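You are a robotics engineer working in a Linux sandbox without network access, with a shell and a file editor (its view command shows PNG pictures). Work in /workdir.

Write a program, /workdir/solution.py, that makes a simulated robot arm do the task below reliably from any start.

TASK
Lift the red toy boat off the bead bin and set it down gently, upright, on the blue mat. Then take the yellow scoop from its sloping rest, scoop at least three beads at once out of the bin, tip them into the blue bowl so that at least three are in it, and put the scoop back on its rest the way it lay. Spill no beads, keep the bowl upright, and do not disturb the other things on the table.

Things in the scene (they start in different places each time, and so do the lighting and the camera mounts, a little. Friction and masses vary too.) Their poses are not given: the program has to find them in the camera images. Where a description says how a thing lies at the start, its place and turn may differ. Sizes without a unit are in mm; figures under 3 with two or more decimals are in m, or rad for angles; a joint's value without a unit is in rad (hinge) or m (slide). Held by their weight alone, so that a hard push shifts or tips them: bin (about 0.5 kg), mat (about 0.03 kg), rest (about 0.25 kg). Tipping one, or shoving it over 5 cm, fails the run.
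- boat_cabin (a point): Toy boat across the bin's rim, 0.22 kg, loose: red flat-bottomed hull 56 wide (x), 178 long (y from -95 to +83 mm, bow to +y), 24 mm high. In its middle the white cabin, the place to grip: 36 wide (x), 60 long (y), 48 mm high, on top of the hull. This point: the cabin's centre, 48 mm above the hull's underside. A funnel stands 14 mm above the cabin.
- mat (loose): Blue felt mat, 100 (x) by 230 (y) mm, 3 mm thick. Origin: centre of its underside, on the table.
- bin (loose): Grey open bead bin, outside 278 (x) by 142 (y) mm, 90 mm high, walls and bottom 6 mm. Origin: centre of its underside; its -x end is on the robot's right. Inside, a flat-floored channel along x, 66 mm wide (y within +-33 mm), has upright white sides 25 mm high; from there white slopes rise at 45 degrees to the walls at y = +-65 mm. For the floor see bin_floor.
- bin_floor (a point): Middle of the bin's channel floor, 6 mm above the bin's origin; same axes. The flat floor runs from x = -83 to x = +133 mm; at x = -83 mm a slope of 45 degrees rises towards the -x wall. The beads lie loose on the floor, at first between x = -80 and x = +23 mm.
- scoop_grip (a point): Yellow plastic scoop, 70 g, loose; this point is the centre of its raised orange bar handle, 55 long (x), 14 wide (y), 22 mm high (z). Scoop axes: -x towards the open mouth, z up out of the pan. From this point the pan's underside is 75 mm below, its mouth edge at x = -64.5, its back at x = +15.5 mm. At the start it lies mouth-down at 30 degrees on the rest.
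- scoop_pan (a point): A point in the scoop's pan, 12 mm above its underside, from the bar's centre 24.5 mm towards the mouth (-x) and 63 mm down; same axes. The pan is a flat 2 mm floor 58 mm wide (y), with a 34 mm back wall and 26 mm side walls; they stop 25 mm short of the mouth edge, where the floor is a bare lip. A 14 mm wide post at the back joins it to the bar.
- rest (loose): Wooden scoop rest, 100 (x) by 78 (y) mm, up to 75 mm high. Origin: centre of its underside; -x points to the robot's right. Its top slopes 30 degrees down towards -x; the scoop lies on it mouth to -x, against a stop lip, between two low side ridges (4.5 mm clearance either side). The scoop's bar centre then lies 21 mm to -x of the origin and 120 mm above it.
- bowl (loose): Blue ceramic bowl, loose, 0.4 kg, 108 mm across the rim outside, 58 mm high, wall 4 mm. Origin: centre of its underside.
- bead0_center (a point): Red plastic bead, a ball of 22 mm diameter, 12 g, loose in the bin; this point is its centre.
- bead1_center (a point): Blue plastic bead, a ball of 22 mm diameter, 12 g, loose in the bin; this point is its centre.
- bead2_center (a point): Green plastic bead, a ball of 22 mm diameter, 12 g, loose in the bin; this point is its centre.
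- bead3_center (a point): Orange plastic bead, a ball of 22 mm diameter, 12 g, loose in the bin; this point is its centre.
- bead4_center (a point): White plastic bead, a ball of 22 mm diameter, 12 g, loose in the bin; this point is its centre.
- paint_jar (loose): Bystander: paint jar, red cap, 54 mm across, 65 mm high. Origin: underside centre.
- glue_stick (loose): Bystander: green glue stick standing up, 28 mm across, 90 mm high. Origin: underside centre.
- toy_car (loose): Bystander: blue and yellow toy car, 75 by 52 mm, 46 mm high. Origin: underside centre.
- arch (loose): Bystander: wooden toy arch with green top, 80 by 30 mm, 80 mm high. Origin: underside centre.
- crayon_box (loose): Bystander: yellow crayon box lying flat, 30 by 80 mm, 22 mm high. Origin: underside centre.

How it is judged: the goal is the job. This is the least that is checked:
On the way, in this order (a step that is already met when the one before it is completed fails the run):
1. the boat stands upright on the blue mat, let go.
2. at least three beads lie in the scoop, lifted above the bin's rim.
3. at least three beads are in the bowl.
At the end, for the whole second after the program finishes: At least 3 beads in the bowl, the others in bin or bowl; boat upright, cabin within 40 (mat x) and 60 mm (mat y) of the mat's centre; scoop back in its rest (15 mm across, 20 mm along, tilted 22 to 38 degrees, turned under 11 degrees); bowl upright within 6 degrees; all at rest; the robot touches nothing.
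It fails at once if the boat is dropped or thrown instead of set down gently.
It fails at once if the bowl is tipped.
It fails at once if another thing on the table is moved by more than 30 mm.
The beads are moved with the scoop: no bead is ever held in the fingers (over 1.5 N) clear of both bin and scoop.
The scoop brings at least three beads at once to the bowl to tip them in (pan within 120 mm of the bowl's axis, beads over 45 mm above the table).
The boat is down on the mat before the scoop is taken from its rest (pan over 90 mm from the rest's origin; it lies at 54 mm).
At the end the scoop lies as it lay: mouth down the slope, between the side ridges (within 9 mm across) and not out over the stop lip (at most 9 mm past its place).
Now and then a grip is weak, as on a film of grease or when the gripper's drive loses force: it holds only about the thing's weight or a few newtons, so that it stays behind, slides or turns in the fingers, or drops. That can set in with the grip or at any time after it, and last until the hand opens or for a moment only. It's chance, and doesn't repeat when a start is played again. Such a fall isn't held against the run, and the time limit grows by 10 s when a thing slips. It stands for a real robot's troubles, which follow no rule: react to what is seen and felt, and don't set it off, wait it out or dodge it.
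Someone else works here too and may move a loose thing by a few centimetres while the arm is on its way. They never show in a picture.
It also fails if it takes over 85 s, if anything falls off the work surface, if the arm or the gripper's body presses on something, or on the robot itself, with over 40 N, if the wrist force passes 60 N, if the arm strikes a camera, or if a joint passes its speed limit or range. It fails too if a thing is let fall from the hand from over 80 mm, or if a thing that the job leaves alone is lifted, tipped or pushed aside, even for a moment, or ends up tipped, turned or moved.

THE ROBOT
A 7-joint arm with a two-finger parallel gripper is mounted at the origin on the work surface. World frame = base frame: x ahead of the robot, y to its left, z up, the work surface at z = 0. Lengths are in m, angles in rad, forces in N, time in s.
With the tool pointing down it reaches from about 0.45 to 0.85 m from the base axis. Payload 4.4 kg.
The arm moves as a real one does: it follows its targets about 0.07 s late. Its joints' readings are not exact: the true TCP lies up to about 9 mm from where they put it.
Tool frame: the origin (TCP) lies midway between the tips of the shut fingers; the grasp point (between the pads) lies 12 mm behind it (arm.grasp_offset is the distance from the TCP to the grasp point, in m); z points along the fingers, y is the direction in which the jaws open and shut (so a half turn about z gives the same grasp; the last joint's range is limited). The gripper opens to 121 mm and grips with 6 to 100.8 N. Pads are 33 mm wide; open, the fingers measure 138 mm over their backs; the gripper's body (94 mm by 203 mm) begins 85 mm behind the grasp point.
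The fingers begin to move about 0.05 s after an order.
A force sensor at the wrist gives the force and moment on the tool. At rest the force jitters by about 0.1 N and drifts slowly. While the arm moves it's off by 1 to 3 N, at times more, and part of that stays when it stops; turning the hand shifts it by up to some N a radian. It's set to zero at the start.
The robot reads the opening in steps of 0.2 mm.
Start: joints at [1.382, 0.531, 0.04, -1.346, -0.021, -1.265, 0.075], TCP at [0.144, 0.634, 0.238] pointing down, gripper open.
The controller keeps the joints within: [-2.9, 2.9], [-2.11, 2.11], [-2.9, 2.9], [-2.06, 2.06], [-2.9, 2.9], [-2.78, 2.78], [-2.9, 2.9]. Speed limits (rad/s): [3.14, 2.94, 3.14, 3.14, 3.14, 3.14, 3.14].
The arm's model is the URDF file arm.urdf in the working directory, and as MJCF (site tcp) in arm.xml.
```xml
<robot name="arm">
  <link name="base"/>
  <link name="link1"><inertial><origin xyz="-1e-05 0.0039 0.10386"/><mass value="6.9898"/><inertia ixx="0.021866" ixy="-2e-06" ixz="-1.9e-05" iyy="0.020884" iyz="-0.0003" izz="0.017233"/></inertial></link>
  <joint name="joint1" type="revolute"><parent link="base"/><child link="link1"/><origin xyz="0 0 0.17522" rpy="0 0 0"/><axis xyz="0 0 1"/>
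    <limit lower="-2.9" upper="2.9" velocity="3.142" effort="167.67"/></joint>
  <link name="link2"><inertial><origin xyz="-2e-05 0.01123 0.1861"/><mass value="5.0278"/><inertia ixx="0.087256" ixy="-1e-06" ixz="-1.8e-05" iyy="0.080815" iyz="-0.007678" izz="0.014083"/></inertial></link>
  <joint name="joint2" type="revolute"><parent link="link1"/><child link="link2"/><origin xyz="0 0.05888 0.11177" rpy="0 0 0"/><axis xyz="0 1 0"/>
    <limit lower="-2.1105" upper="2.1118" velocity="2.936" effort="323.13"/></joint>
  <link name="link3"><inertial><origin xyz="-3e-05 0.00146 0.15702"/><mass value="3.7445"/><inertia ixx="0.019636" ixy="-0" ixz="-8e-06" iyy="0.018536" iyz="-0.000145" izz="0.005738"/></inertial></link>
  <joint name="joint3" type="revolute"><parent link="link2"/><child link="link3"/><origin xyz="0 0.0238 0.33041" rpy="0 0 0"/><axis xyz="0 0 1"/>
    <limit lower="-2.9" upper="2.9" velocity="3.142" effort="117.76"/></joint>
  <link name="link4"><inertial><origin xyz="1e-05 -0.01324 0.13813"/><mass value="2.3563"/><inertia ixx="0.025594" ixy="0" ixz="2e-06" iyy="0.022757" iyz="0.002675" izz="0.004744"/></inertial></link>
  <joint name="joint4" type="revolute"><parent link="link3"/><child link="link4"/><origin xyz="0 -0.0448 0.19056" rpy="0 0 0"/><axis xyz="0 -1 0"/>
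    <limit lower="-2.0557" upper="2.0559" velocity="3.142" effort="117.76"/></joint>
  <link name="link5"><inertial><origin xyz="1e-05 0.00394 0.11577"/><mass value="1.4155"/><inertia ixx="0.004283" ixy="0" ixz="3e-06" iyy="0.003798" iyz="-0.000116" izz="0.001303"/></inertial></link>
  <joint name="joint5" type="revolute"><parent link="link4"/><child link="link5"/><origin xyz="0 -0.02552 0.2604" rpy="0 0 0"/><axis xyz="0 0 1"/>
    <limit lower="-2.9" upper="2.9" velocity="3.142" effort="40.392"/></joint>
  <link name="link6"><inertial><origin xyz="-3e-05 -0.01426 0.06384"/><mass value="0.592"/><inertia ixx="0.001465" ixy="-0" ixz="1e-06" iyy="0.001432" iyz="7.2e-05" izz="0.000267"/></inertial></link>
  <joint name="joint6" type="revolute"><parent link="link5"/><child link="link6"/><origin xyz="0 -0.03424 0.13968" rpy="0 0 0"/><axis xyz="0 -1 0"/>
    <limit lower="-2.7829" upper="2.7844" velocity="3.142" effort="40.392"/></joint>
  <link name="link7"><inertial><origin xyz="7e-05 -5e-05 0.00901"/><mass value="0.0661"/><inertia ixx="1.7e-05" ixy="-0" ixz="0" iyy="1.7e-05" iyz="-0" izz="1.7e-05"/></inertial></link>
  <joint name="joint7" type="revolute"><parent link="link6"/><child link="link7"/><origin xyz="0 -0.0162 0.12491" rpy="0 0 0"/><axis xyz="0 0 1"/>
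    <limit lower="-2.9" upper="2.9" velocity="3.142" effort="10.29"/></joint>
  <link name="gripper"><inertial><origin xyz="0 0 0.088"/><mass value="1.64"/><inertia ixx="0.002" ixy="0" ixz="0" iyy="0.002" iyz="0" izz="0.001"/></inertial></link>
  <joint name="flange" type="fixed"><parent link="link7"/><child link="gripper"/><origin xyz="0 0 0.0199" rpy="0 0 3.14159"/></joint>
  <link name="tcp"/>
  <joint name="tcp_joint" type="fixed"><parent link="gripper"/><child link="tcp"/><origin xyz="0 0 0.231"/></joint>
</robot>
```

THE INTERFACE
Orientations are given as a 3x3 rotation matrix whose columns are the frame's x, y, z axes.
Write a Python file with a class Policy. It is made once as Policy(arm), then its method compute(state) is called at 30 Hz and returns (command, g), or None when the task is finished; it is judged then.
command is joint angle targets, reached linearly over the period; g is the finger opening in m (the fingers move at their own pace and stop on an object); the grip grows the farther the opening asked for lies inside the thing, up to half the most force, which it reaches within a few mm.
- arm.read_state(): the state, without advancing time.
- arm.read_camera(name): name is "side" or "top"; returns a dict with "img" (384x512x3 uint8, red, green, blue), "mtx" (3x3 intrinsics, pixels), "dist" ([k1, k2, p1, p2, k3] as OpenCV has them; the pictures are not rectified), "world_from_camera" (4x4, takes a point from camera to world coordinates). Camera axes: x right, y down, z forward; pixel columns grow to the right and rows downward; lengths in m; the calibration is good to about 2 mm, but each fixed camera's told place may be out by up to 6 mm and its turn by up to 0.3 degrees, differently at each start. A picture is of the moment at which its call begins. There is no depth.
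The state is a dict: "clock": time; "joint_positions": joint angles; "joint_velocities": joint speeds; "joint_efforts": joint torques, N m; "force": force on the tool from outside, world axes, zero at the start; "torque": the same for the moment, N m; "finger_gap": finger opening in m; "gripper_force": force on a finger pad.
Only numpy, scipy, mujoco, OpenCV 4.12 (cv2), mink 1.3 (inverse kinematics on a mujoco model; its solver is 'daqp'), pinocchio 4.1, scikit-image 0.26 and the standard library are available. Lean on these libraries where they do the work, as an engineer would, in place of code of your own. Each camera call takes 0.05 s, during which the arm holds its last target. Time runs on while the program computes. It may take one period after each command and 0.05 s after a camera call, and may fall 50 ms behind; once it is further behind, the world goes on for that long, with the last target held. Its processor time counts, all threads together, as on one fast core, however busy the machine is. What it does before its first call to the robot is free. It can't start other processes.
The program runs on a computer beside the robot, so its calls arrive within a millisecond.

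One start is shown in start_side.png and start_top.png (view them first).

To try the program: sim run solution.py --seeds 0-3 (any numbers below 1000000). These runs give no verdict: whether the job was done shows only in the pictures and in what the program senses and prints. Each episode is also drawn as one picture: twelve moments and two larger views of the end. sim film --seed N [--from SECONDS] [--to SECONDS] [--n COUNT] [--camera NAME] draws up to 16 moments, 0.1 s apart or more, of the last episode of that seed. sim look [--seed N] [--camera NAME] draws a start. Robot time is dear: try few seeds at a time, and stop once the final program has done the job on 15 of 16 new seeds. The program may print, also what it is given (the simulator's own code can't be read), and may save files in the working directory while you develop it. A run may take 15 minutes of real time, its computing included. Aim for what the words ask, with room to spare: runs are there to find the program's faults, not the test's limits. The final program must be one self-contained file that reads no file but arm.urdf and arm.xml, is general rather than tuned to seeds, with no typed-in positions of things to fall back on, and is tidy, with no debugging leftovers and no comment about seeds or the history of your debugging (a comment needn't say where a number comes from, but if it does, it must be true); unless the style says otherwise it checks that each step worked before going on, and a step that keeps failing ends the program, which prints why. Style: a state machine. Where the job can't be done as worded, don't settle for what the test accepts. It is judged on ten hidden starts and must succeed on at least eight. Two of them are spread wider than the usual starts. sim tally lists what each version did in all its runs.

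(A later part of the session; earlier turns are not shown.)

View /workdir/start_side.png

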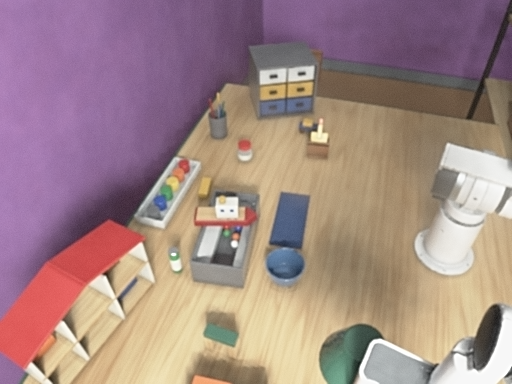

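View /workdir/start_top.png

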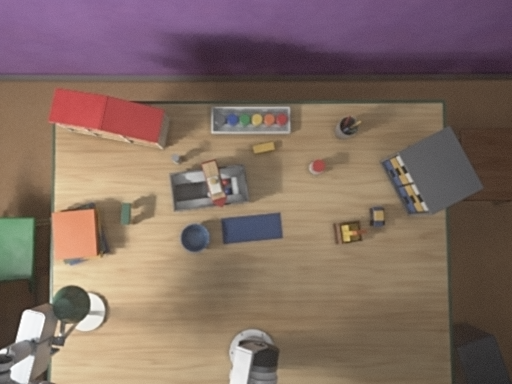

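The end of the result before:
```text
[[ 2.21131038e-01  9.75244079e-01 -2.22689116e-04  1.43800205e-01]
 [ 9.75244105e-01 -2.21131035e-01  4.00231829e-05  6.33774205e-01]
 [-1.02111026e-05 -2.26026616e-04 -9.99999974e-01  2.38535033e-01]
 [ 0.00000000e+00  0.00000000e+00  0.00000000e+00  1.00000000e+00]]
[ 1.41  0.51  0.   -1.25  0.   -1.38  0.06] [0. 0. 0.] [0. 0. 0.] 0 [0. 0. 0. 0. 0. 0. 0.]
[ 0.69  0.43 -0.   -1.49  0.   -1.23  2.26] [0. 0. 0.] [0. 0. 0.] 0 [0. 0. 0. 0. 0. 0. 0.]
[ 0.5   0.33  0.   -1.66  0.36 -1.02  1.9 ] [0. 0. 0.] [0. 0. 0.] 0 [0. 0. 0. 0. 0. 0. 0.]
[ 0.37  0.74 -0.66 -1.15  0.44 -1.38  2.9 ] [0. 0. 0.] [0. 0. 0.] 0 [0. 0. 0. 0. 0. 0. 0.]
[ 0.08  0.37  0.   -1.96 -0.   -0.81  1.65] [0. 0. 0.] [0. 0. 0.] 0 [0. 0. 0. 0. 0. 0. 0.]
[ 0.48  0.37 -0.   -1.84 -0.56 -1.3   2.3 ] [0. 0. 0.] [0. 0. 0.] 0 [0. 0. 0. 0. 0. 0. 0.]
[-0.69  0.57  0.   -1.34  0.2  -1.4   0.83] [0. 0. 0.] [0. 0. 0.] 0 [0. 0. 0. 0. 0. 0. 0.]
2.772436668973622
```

```bash
cd /workdir; sed -i 's/R(90/R(-90/g; s/R(0),1.7/R(-180),1.7/' dev/probe2.py; sim run dev/probe2.py --seeds 0; ls pics; cd dev; python -c "
import cv2,pickle,numpy as np
L,_=pickle.load(open('g/log.pkl','rb'))
cv2.imwrite('a.png',np.vstack([np.hstack([l[n]['img'][...,::-1] for l in L[i:i+3]]) for i in (1,4) for n in ('top','side')]))
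"
```

View /workdir/dev/a.png

```text
seed 0: ran (13.9 s)
  peaks (forces smoothed over 0.04 s; joint_speed as a share of its limit): {'wrist_N': 2.18, 'joint_speed': 0.55}
  printed:
    [[ 2.20835219e-01  9.75311052e-01 -3.97315054e-04  1.43450354e-01]
     [ 9.75310174e-01 -2.20835555e-01 -1.31215111e-03  6.33602729e-01]
     [-1.36749677e-03 -9.77362368e-05 -9.99999060e-01  2.37769562e-01]
     [ 0.00000000e+00  0.00000000e+00  0.00000000e+00  1.00000000e+00]]
    [ 1.41  0.51  0.   -1.25  0.   -1.38  0.06] [ 0.02  0.09 -0.02] [ 0.009 -0.006 -0.   ] 0.121 [ 0.0004  0.     -0.      0.0001 -0.0001  0.0001  0.    ]
    [ 0.69  0.43 -0.   -1.49  0.   -1.23 -0.88] [-0.03 -0.05 -0.06] [-0.021 -0.002 -0.002] 0.121 [ 0.0008  0.0001  0.0006 -0.0001  0.0003 -0.0001 -0.0001]
    [ 0.84  0.6  -0.   -1.29 -0.23 -1.52 -0.69] [-0.26  0.13 -0.24] [ 0.562 -0.007 -0.003] 0.050094 [ 0.     -0.0014 -0.0007 -0.0003 -0.      0.0002 -0.    ]
    [ 0.06  0.55 -0.   -1.29 -0.   -1.31  0.06] [ 0.61 -0.73 -0.15] [-0.07  -0.061 -0.007] 0.121 [ 0.0009  0.0001  0.0004  0.0001  0.     -0.0001  0.0001]
    [ 0.08  0.37  0.   -1.96 -0.   -0.81 -1.49] [-0.19  0.05  0.28] [-0.013 -0.008 -0.004] 0.000484 [ 0.0003 -0.0005  0.     -0.0002 -0.      0.0001 -0.    ]
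    [-0.37  0.37  0.   -1.7   0.58 -1.36 -2.15] [-0.16 -0.23  0.6 ] [-0.97  -0.009  0.002] 0.050094 [ 0.0003  0.0001 -0.0008 -0.0003 -0.0001  0.0002 -0.0001]
    [-0.42  0.37 -0.   -1.73 -0.29 -0.95 -1.83] [-0.03  0.21 -0.03] [ 0.412 -0.021 -0.014] 0.069938 [ 0.0003  0.0001  0.0002  0.0003  0.0001 -0.0001  0.    ]
seed 0 drawn, picture: /workdir/pics/film_13_0.png
1 run
film_13_0.png
```

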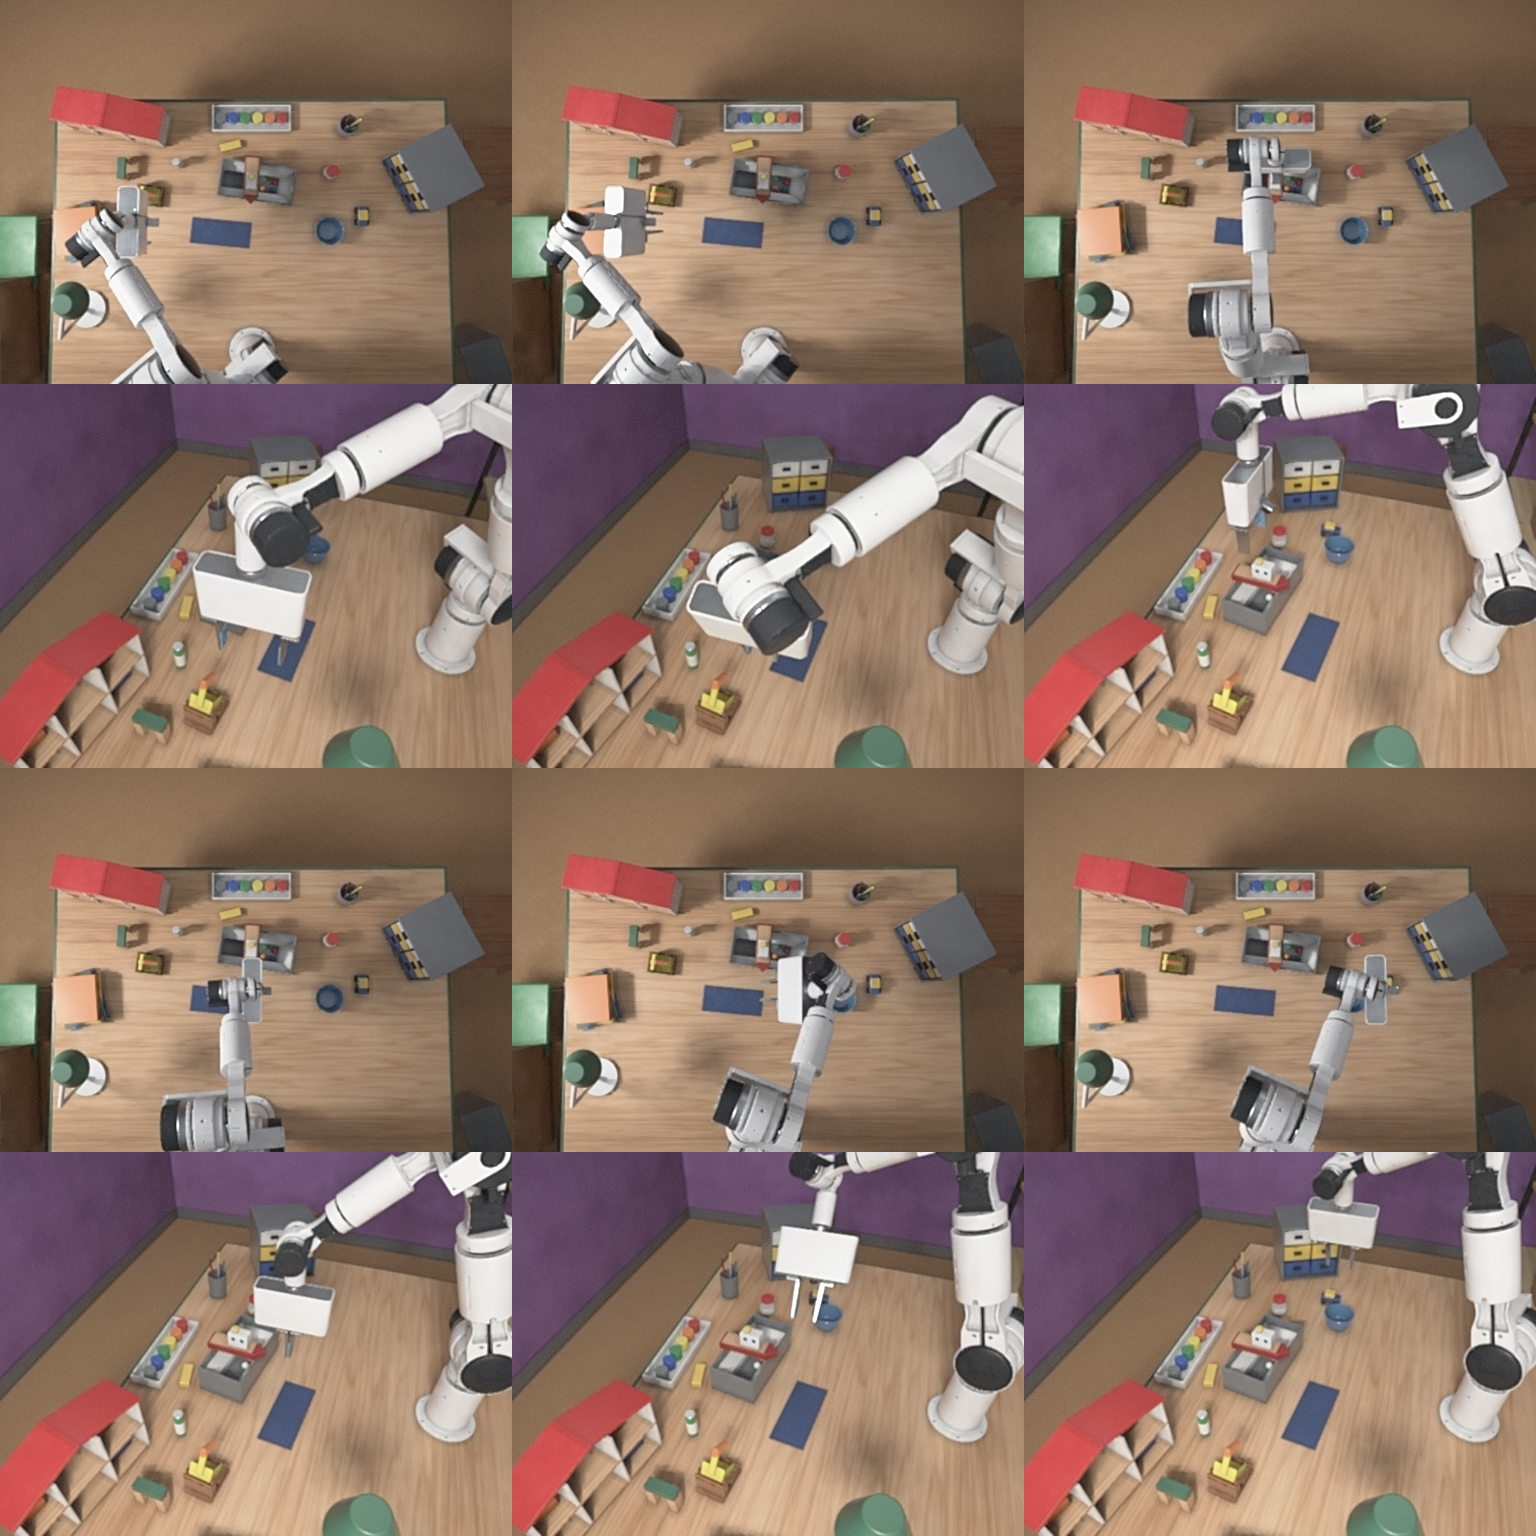

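```bash
cd /workdir/dev; cat > common.py <<'E'
import cv2,pickle,numpy as np,mujoco
M=mujoco.MjModel.from_xml_path('/workdir/arm.xml'); D=mujoco.MjData(M)
def fk(q):
    D.qpos[:]=q; mujoco.mj_kinematics(M,D); T=np.eye(4); T[:3,:3]=D.site_xmat[0].reshape(3,3); T[:3,3]=D.site_xpos[0]; return T
def proj(c,P):
    T=np.linalg.inv(c['world_from_camera']); X=np.atleast_2d(P)@T[:3,:3].T+T[:3,3]; x=X[:,:2]/X[:,2:]; r=(x**2).sum(1,keepdims=True)
    return x*(1+c['dist'][0]*r)*c['mtx'][0,0]+c['mtx'][:2,2]
def crop(c,p,h,S):
    u=proj(c,p)[0]; x0,y0=int(u[0])-h,int(u[1])-h
    im=cv2.copyMakeBorder(c['img'][...,::-1],200,200,200,200,cv2.BORDER_CONSTANT)[y0+200:y0+200+2*h,x0+200:x0+200+2*h]
    return cv2.resize(im,None,fx=S,fy=S,interpolation=cv2.INTER_CUBIC),(lambda P:(proj(c,P)-[x0,y0]+.5)*S-.5)
E
python -c "
from common import *
L,_=pickle.load(open('g/log.pkl','rb'))
out=[]
for i,n in ((1,'side'),(3,'side'),(4,'side'),(5,'side'),(6,'side'),(1,'top'),(2,'top'),(5,'top'),(6,'top')):
  l=L[i];T=fk(l['state']['joint_positions']); w=lambda P:np.array(P)@T[:3,:3].T+T[:3,3]
  im,f=crop(l[n],w([0,0,-.11]),75 if (i,n)==(1,'side') else 50,4 if (i,n)==(1,'side') else 6)
  for u in f(w([[x,y,z] for x in(-.03,.03) for y in (-.1015,.1015) for z in (-.097,-.19)]+[[0,0,0]]+[[0,s*l['state']['finger_gap']/2,0] for s in (-1,1)])): cv2.circle(im,tuple(u.astype(int)),2,(0,0,255),-1)
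  out.append(im)
cv2.imwrite('a.png',np.vstack([np.hstack(out[i:i+3]) for i in (0,3,6)]))
"
```

View /workdir/dev/a.png

View /workdir/pics/film_13_0.png

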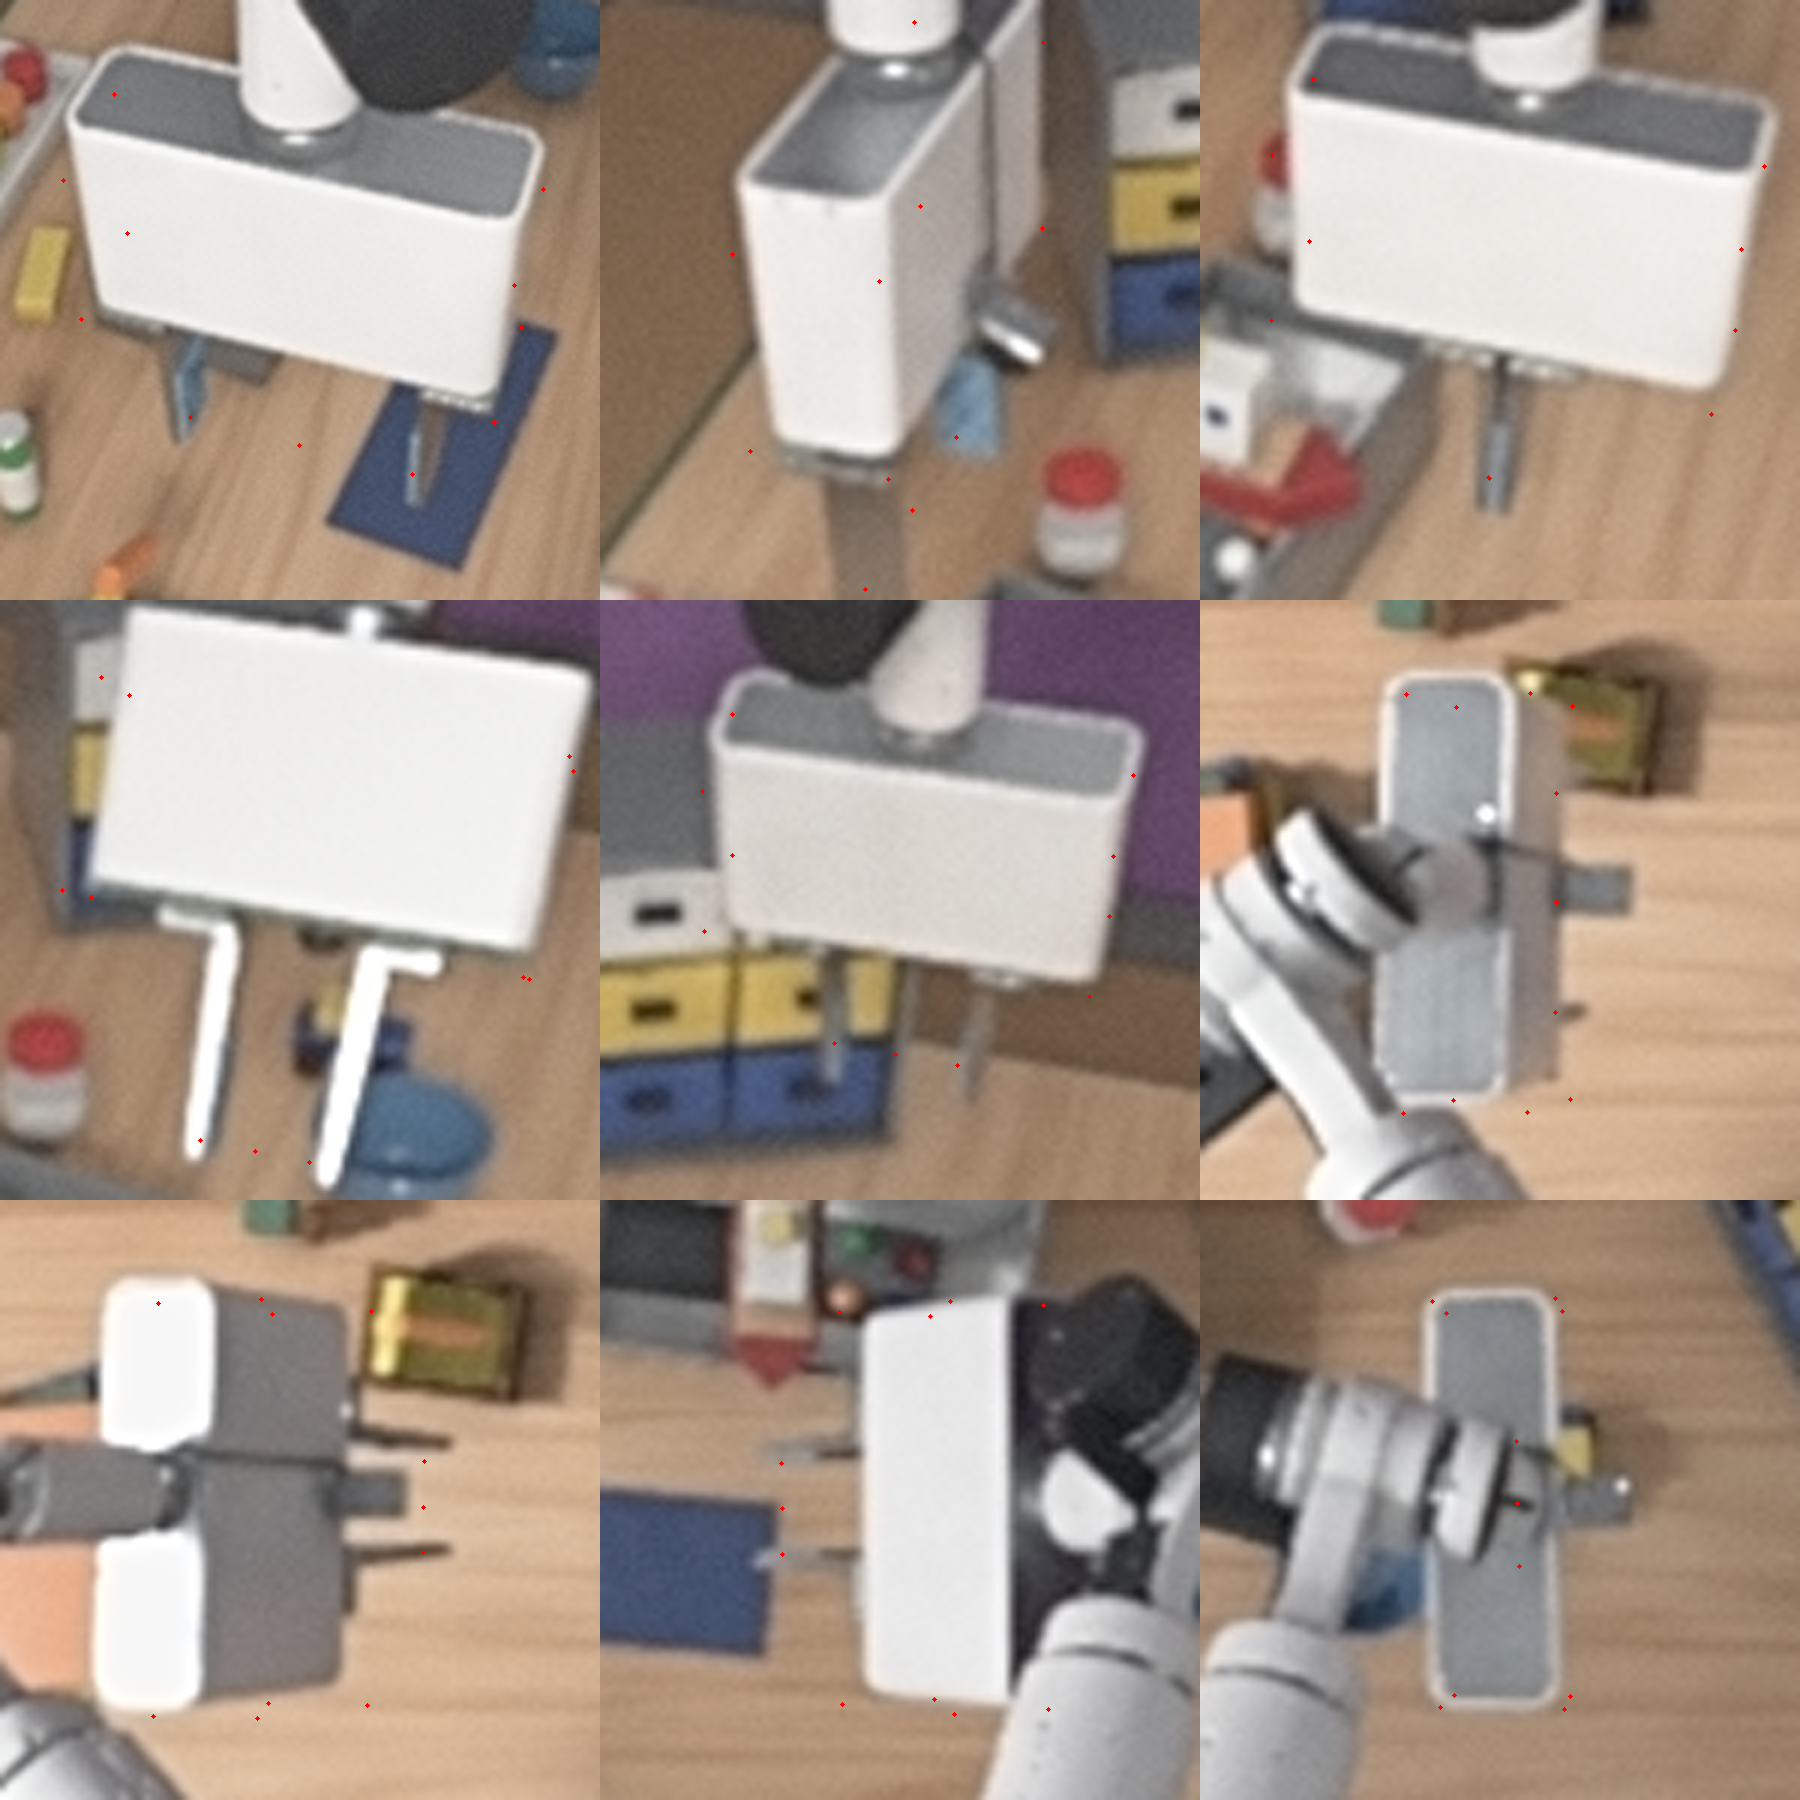

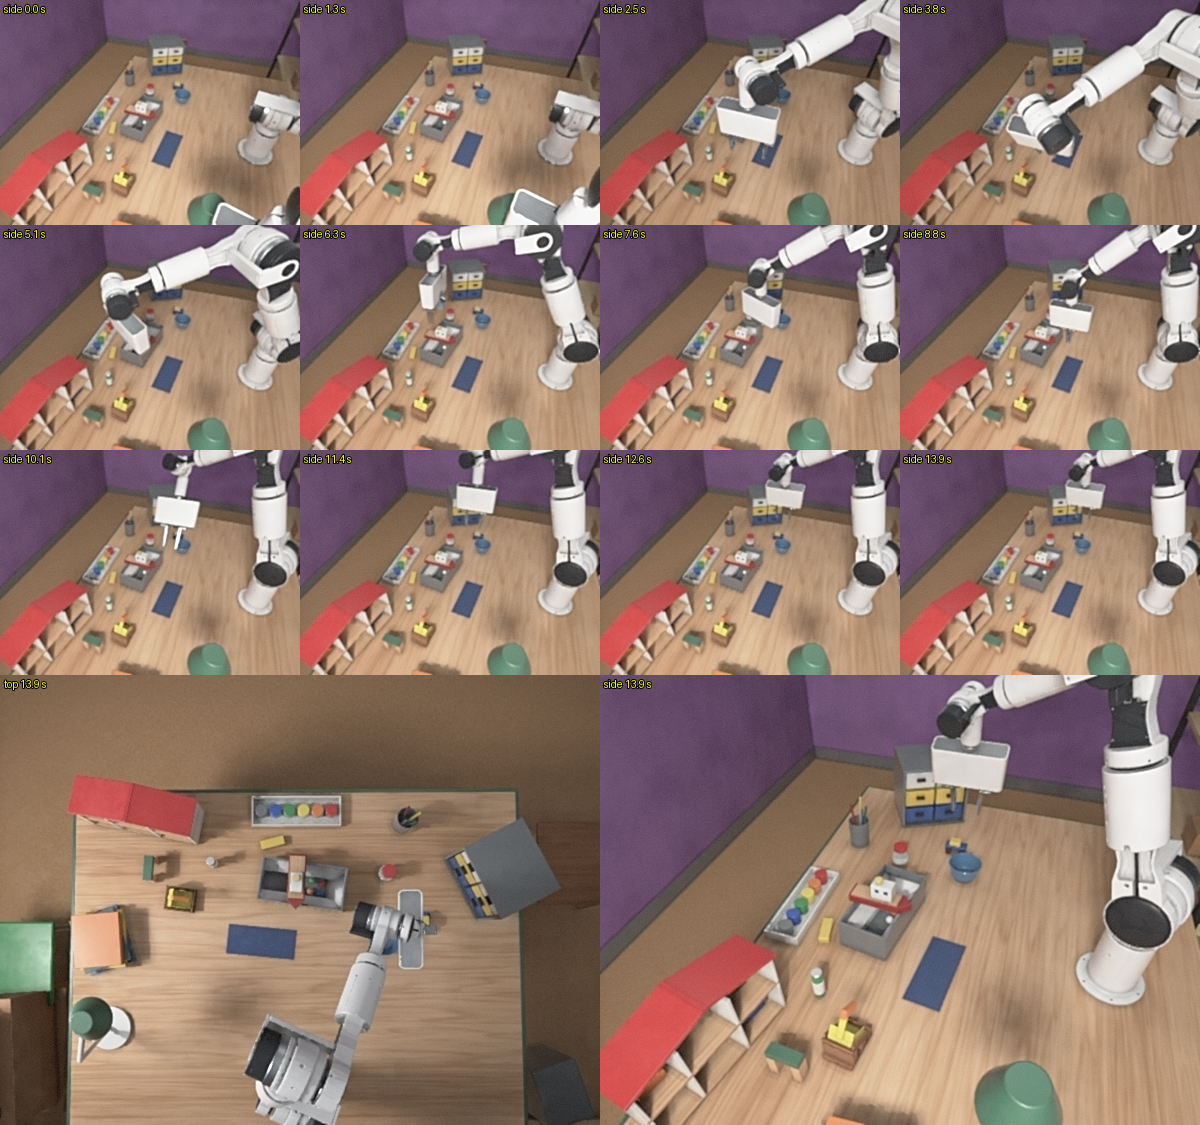

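```bash
cd /workdir/dev; python -c "
from common import *
S=[pickle.load(open(f'starts/s{i}.pkl','rb')) for i in range(12)]
def back(c,u,z):
  x=cv2.undistortPoints(np.array([[u]],float),c['mtx'],c['dist']).ravel(); T=c['world_from_camera']; d=T[:3,:3]@np.r_[x,1]; return T[:3,3]+d*(z-T[2,3])/d[2]
def tp(i,x,y,z): return back(S[i]['top'][0],(100+(x-640*(i%3))/2,90+(y-420*(i//3))/2),z)
out=[]
def av(i,n):
  c=dict(S[i][n][0]); c['img']=((c['img'].astype(int)+S[i][n][1]['img'])//2).astype(np.uint8); return c
for n in ('side','top'):
  for i,x,y in ((0,100,210),(5,1380,655),(9,145,1560),(3,490,727),(7,1092,1057)):
    out.append(crop(av(i,n),tp(i,x,y,.06),36 if n=='side' else 20,5 if n=='side' else 9)[0])
for i,x,y,z in ((7,920,1050,.12),(8,1495,1045,.12),(11,1413,1527,.03),(7,736,1062,.03),(10,803,1550,.03)):
    out.append(crop(av(i,'side'),tp(i,x,y,z),36,5)[0])
for i,x,y,z in ((7,920,1050,.12),(8,1495,1045,.12),(11,1413,1527,.03),(7,736,1062,.03),(6,250,1015,.12)):
    out.append(crop(av(i,'top'),tp(i,x,y,z),30,6)[0])
cv2.imwrite('a.png',np.vstack([np.hstack(out[i:i+5]) for i in (0,5,10,15)]))
L,tr=pickle.load(open('g/log.pkl','rb'))
def tri(l,ut,us):
  A=0;b=0
  for c,u in ((l['top'],ut),(l['side'],us)):
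    o=c['world_from_camera'][:3,3]; d=back(c,u,0)-o; d/=np.linalg.norm(d); P=np.eye(3)-np.outer(d,d); A=A+P; b=b+P@o
  return np.linalg.solve(A,b)
print('lamp',tri(L[3],(70,300),(360,365)),'drawer',tri(L[3],(383,163),(255,68)), tri(L[3],(415,213),(320,64)))
np.set_printoptions(precision=2,suppress=True,linewidth=200)
for st,r in tr[25:130:3]: print(round(st['clock'],2),st['force'],st['torque'].round(3),st['finger_gap'],st['gripper_force'])
"
```

View /workdir/dev/a.png

```text
lamp [0.2499654  0.55272947 0.36225248] drawer [ 0.68945788 -0.42127039  0.2959021 ] [ 0.50472887 -0.52549757  0.29500061]
0.83 [-0.04  0.01 -0.04] [-0.   -0.    0.01] 0.121 0.0
1.03 [ 0.09  0.14 -0.02] [-0.01 -0.01  0.01] 0.121 0.0
1.13 [-0.48  0.56  0.04] [ 0.03  0.06 -0.  ] 0.121 0.0
1.23 [-1.8   0.59 -0.15] [ 0.05  0.17 -0.01] 0.121 0.0
1.33 [-2.69  1.18 -0.07] [ 0.09  0.19 -0.01] 0.121 0.0
1.43 [-1.62  0.5  -0.11] [ 0.1   0.17 -0.01] 0.121 0.0
1.53 [-1.97  1.88 -0.25] [ 0.12  0.13 -0.01] 0.121 0.0
1.63 [-0.65  1.31  1.04] [ 0.12  0.06 -0.01] 0.121 0.0
1.73 [ 0.65  1.76 -0.03] [ 0.1  -0.02 -0.01] 0.121 0.0
1.83 [ 0.55  0.83 -0.08] [ 0.07 -0.07 -0.01] 0.121 0.0
1.93 [1.9  0.14 0.31] [-0.01 -0.12 -0.01] 0.121 0.0
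2.03 [ 1.97 -0.18  0.14] [-0.06 -0.12  0.  ] 0.121 0.0
2.13 [ 0.74 -0.95  0.31] [-0.12 -0.14  0.01] 0.121 0.0
2.23 [ 0.81 -1.05 -0.01] [-0.17 -0.11 -0.01] 0.121 0.0
2.33 [ 0.89 -0.62 -0.17] [-0.15 -0.1   0.01] 0.121 0.0
2.43 [ 0.4  -1.03 -0.31] [-0.11 -0.08 -0.01] 0.121 0.0
2.53 [-0.48  0.14  0.14] [-0.   -0.01 -0.01] 0.121 0.0
2.63 [-0.38  0.31  0.04] [ 0.01 -0.01 -0.01] 0.121 0.0
2.73 [-0.27  0.24 -0.27] [-0.   -0.    0.01] 0.121 0.0
2.83 [-0.13  0.09 -0.04] [ 0.01 -0.01  0.01] 0.121 0.0
3.03 [-0.17 -0.02 -0.23] [-0.   -0.01 -0.  ] 0.121 0.0
3.13 [-0.31 -0.19 -0.56] [-0.02 -0.01  0.01] 0.113256 0.0
3.23 [-0.2  -1.2  -0.18] [-0.05  0.02 -0.  ] 0.097768 0.0
3.33 [-0.1  -0.77 -0.1 ] [0.06 0.   0.01] 0.081312 0.0
3.43 [-0.3  -0.16  0.49] [ 0.23 -0.01  0.01] 0.064856 0.0
3.53 [ 0.17  0.5  -0.5 ] [ 0.41  0.01 -0.01] 0.052272 0.0
3.63 [-0.55  0.57 -0.98] [ 0.54 -0.01  0.01] 0.050336 0.0
3.73 [-0.19  0.92 -0.86] [0.66 0.   0.01] 0.050094 0.0
3.83 [-0.21 -0.1  -0.3 ] [ 0.59  0.   -0.01] 0.050094 0.0
3.93 [-0.5   0.13 -0.58] [ 0.56  0.   -0.02] 0.050094 0.0
4.03 [-0.48  0.15  0.  ] [ 0.56 -0.01 -0.  ] 0.050094 0.0
4.13 [-0.14 -0.25 -0.11] [ 0.56 -0.01 -0.02] 0.050094 0.0
4.33 [-0.29  0.11 -0.22] [ 0.56 -0.01 -0.01] 0.050094 0.0
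4.43 [-0.76  0.57 -0.38] [ 0.6   0.04 -0.03] 0.057838 0.0
4.53 [-0.88  1.23 -0.64] [ 0.64  0.07 -0.02] 0.073326 0.0
```

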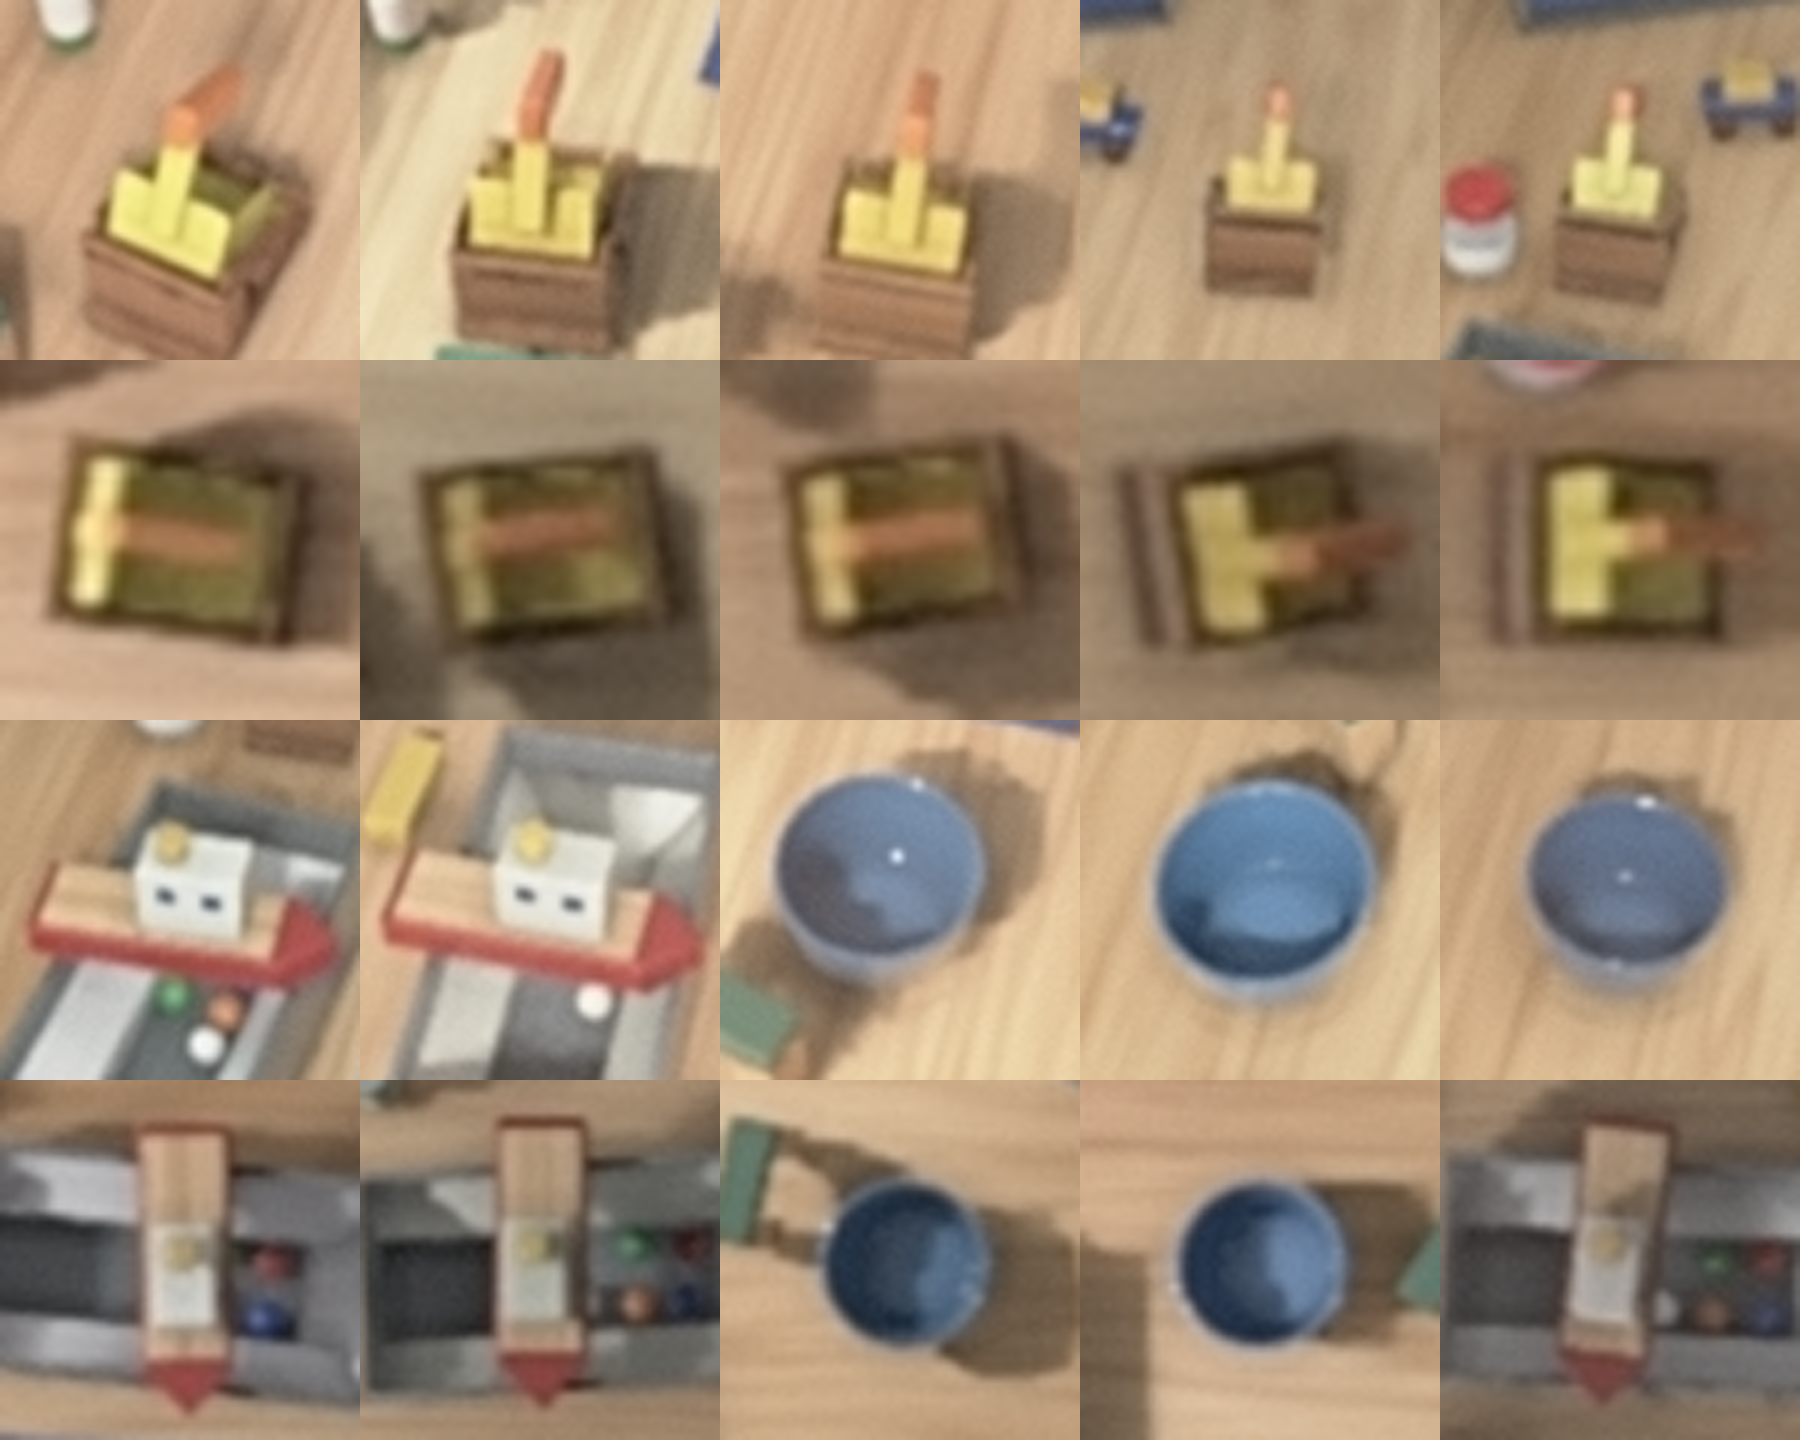

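```bash
cd /workdir; sim film --seed 0 --from 1.0 --to 2.1 --n 12 --camera side; cd dev; python -c "
from common import *
L,tr=pickle.load(open('g/log.pkl','rb'))
S=[pickle.load(open(f'starts/s{i}.pkl','rb')) for i in range(12)]
z=lambda im,y0,y1,x0,x1,s: cv2.resize(im[y0:y1,x0:x1,::-1],None,fx=s,fy=s,interpolation=cv2.INTER_CUBIC)
a=z(L[3]['top']['img'],234,384,0,150,5); b=z(L[3]['side']['img'],234,384,300,450,5)
c=z(L[4]['top']['img'],100,250,350,500,5); d=z(L[1]['side']['img'],0,150,220,370,5); d=z(S[0]['side'][0]['img'],20,170,220,370,5)
cv2.imwrite('a.png',np.vstack([np.hstack([a,b]),np.hstack([c,d])]))
"
```

View /workdir/dev/a.png

```text
picture: /workdir/pics/part_0_0.png
```

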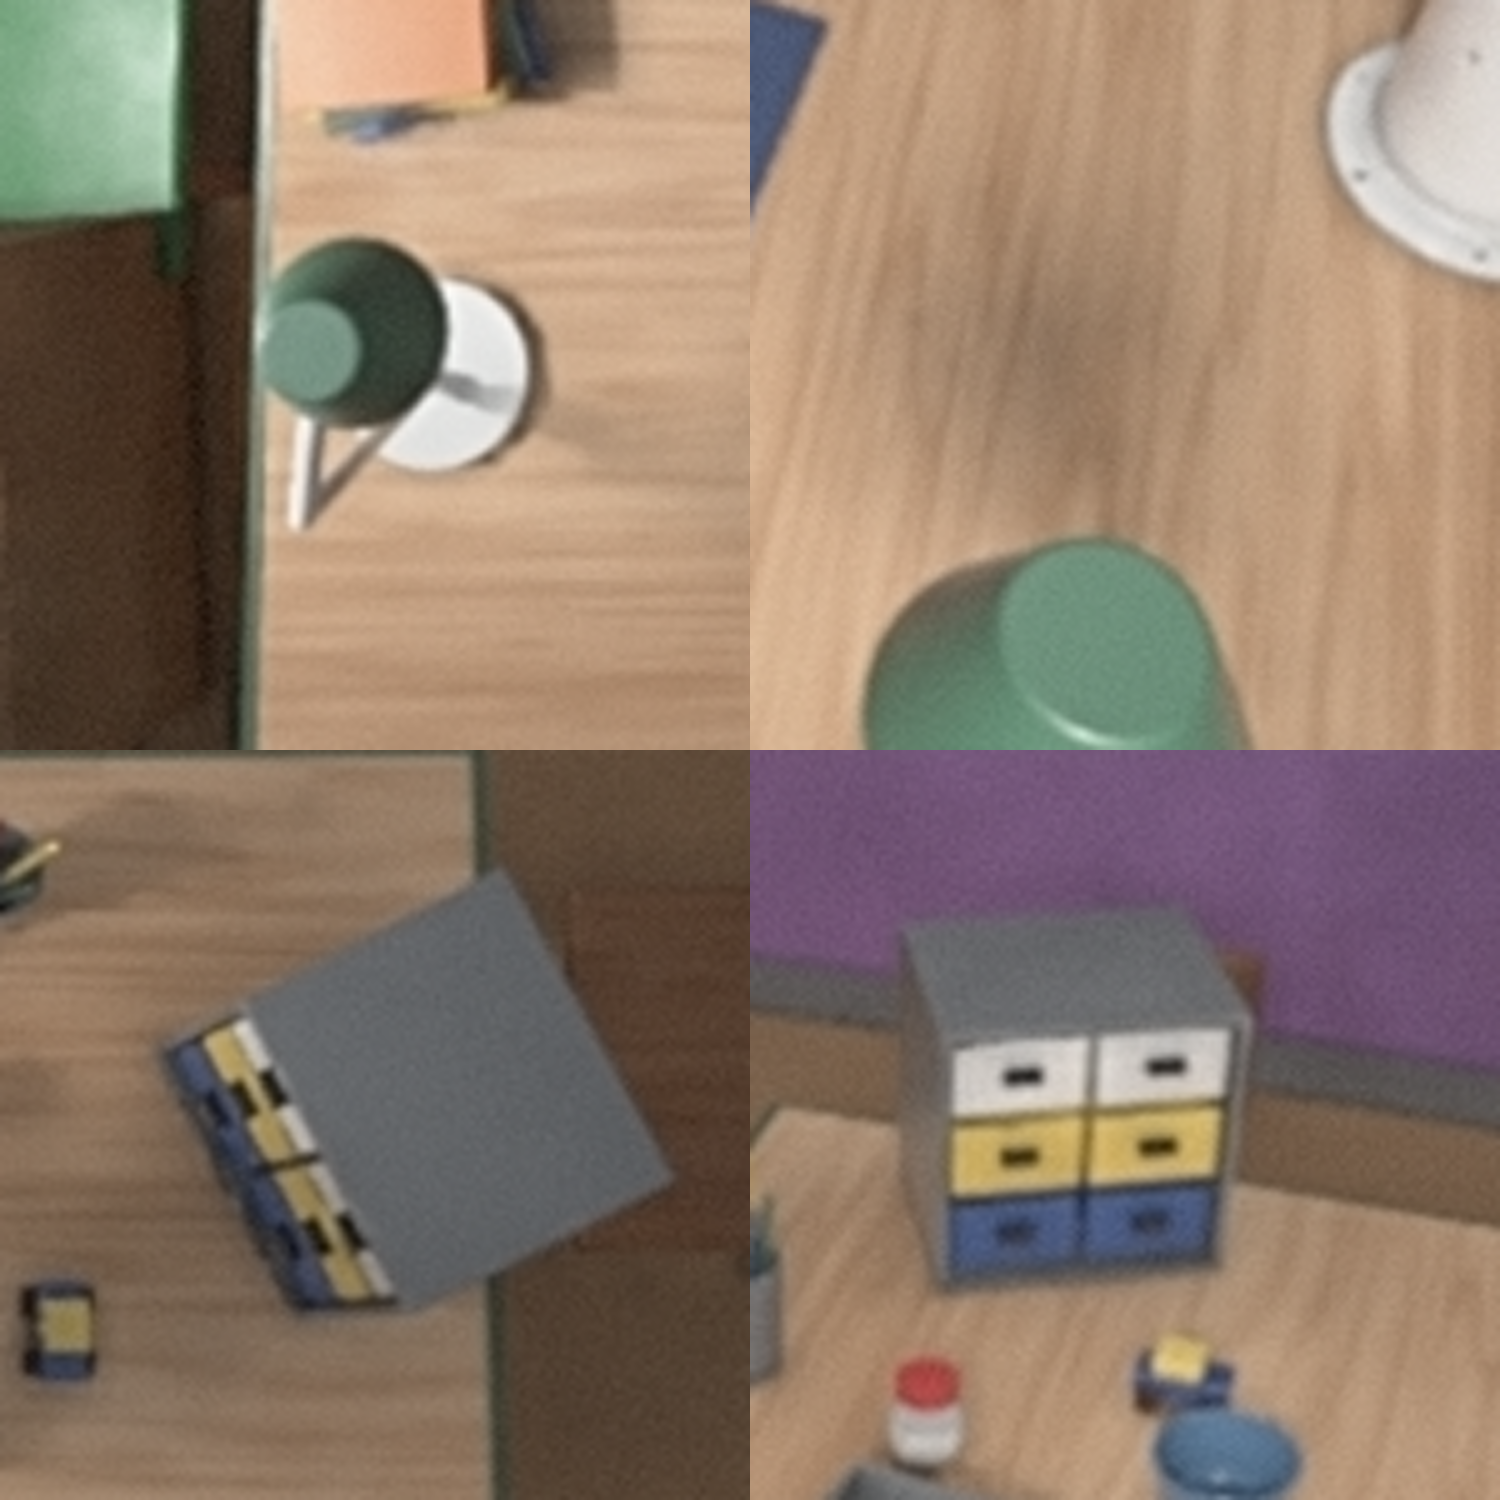

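View /workdir/pics/part_0_0.png

```bash
cd /workdir/dev; cat >> common.py <<'E'
def back(c,u,z):
  x=cv2.undistortPoints(np.array([[u]],float),c['mtx'],c['dist']).ravel(); T=c['world_from_camera']; d=T[:3,:3]@np.r_[x,1]; return T[:3,3]+d*(z-T[2,3])/d[2]
def tri(ct,cs,ut,us):
  A=0;b=0
  for c,u in ((ct,ut),(cs,us)):
    o=c['world_from_camera'][:3,3]; d=back(c,u,0)-o; d/=np.linalg.norm(d); P=np.eye(3)-np.outer(d,d); A=A+P; b=b+P@o
  return np.linalg.solve(A,b)
np.set_printoptions(precision=4,suppress=True,linewidth=200)
E
python -c "
from common import *
L,tr=pickle.load(open('g/log.pkl','rb')); t,s=L[3]['top'],L[3]['side']
print('lamp top',tri(t,s,(62,234+70),(300+71,234+128)), 'base',back(t,(87,309),0.01))
print('drawer',tri(t,s,(350+49,100+50),(220+39,20+57)),tri(t,s,(350+81,100+112),(220+100,20+53)),back(t,(350+32,160),0),back(t,(350+59,212),0))
print('books',back(t,(98,253),0.1),back(t,(110,250),0.0),'house',back(t,(165,147),0),back(t,(158,143),.15),back(t,(51,117),.2))
"
```

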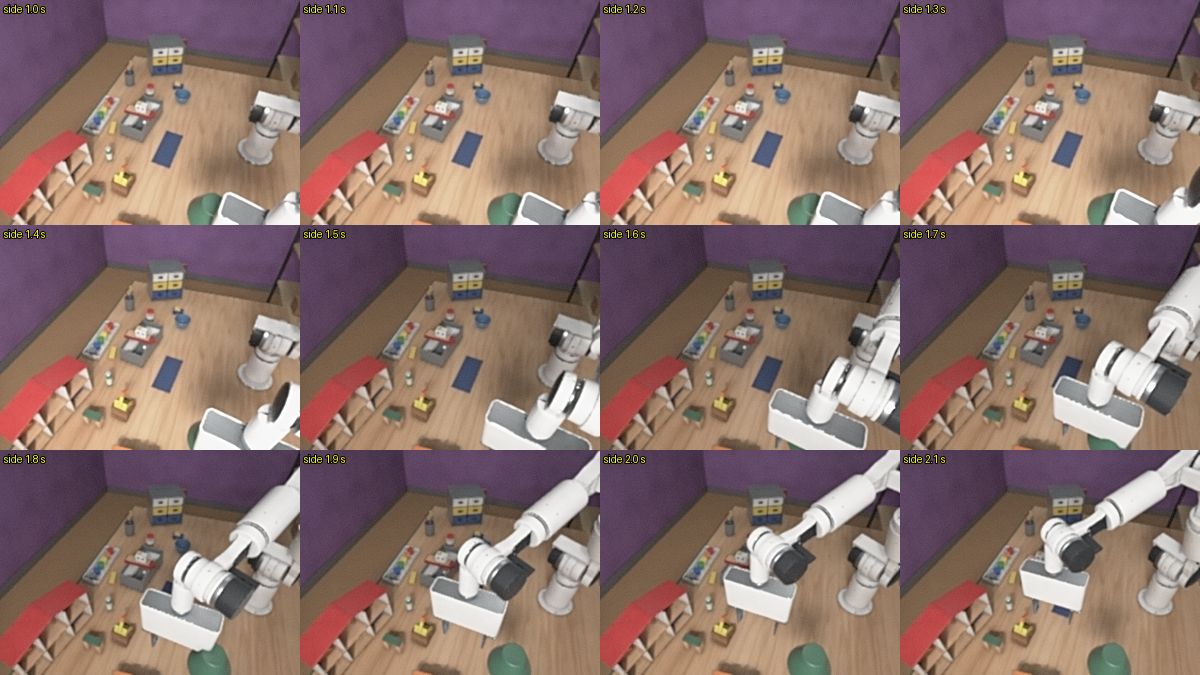

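```text
lamp top [0.2425 0.5622 0.3984] base [0.1628 0.6232 0.01  ]
drawer [ 0.7215 -0.5034  0.2183] [ 0.5098 -0.6038  0.222 ] [ 0.7203 -0.5038  0.    ] [ 0.5186 -0.6023  0.    ]
books [0.3769 0.5561 0.1   ] [0.382  0.5433 0.    ] house [0.7772 0.3355 0.    ] [0.767  0.3323 0.15  ] [0.8504 0.6896 0.2   ]
```

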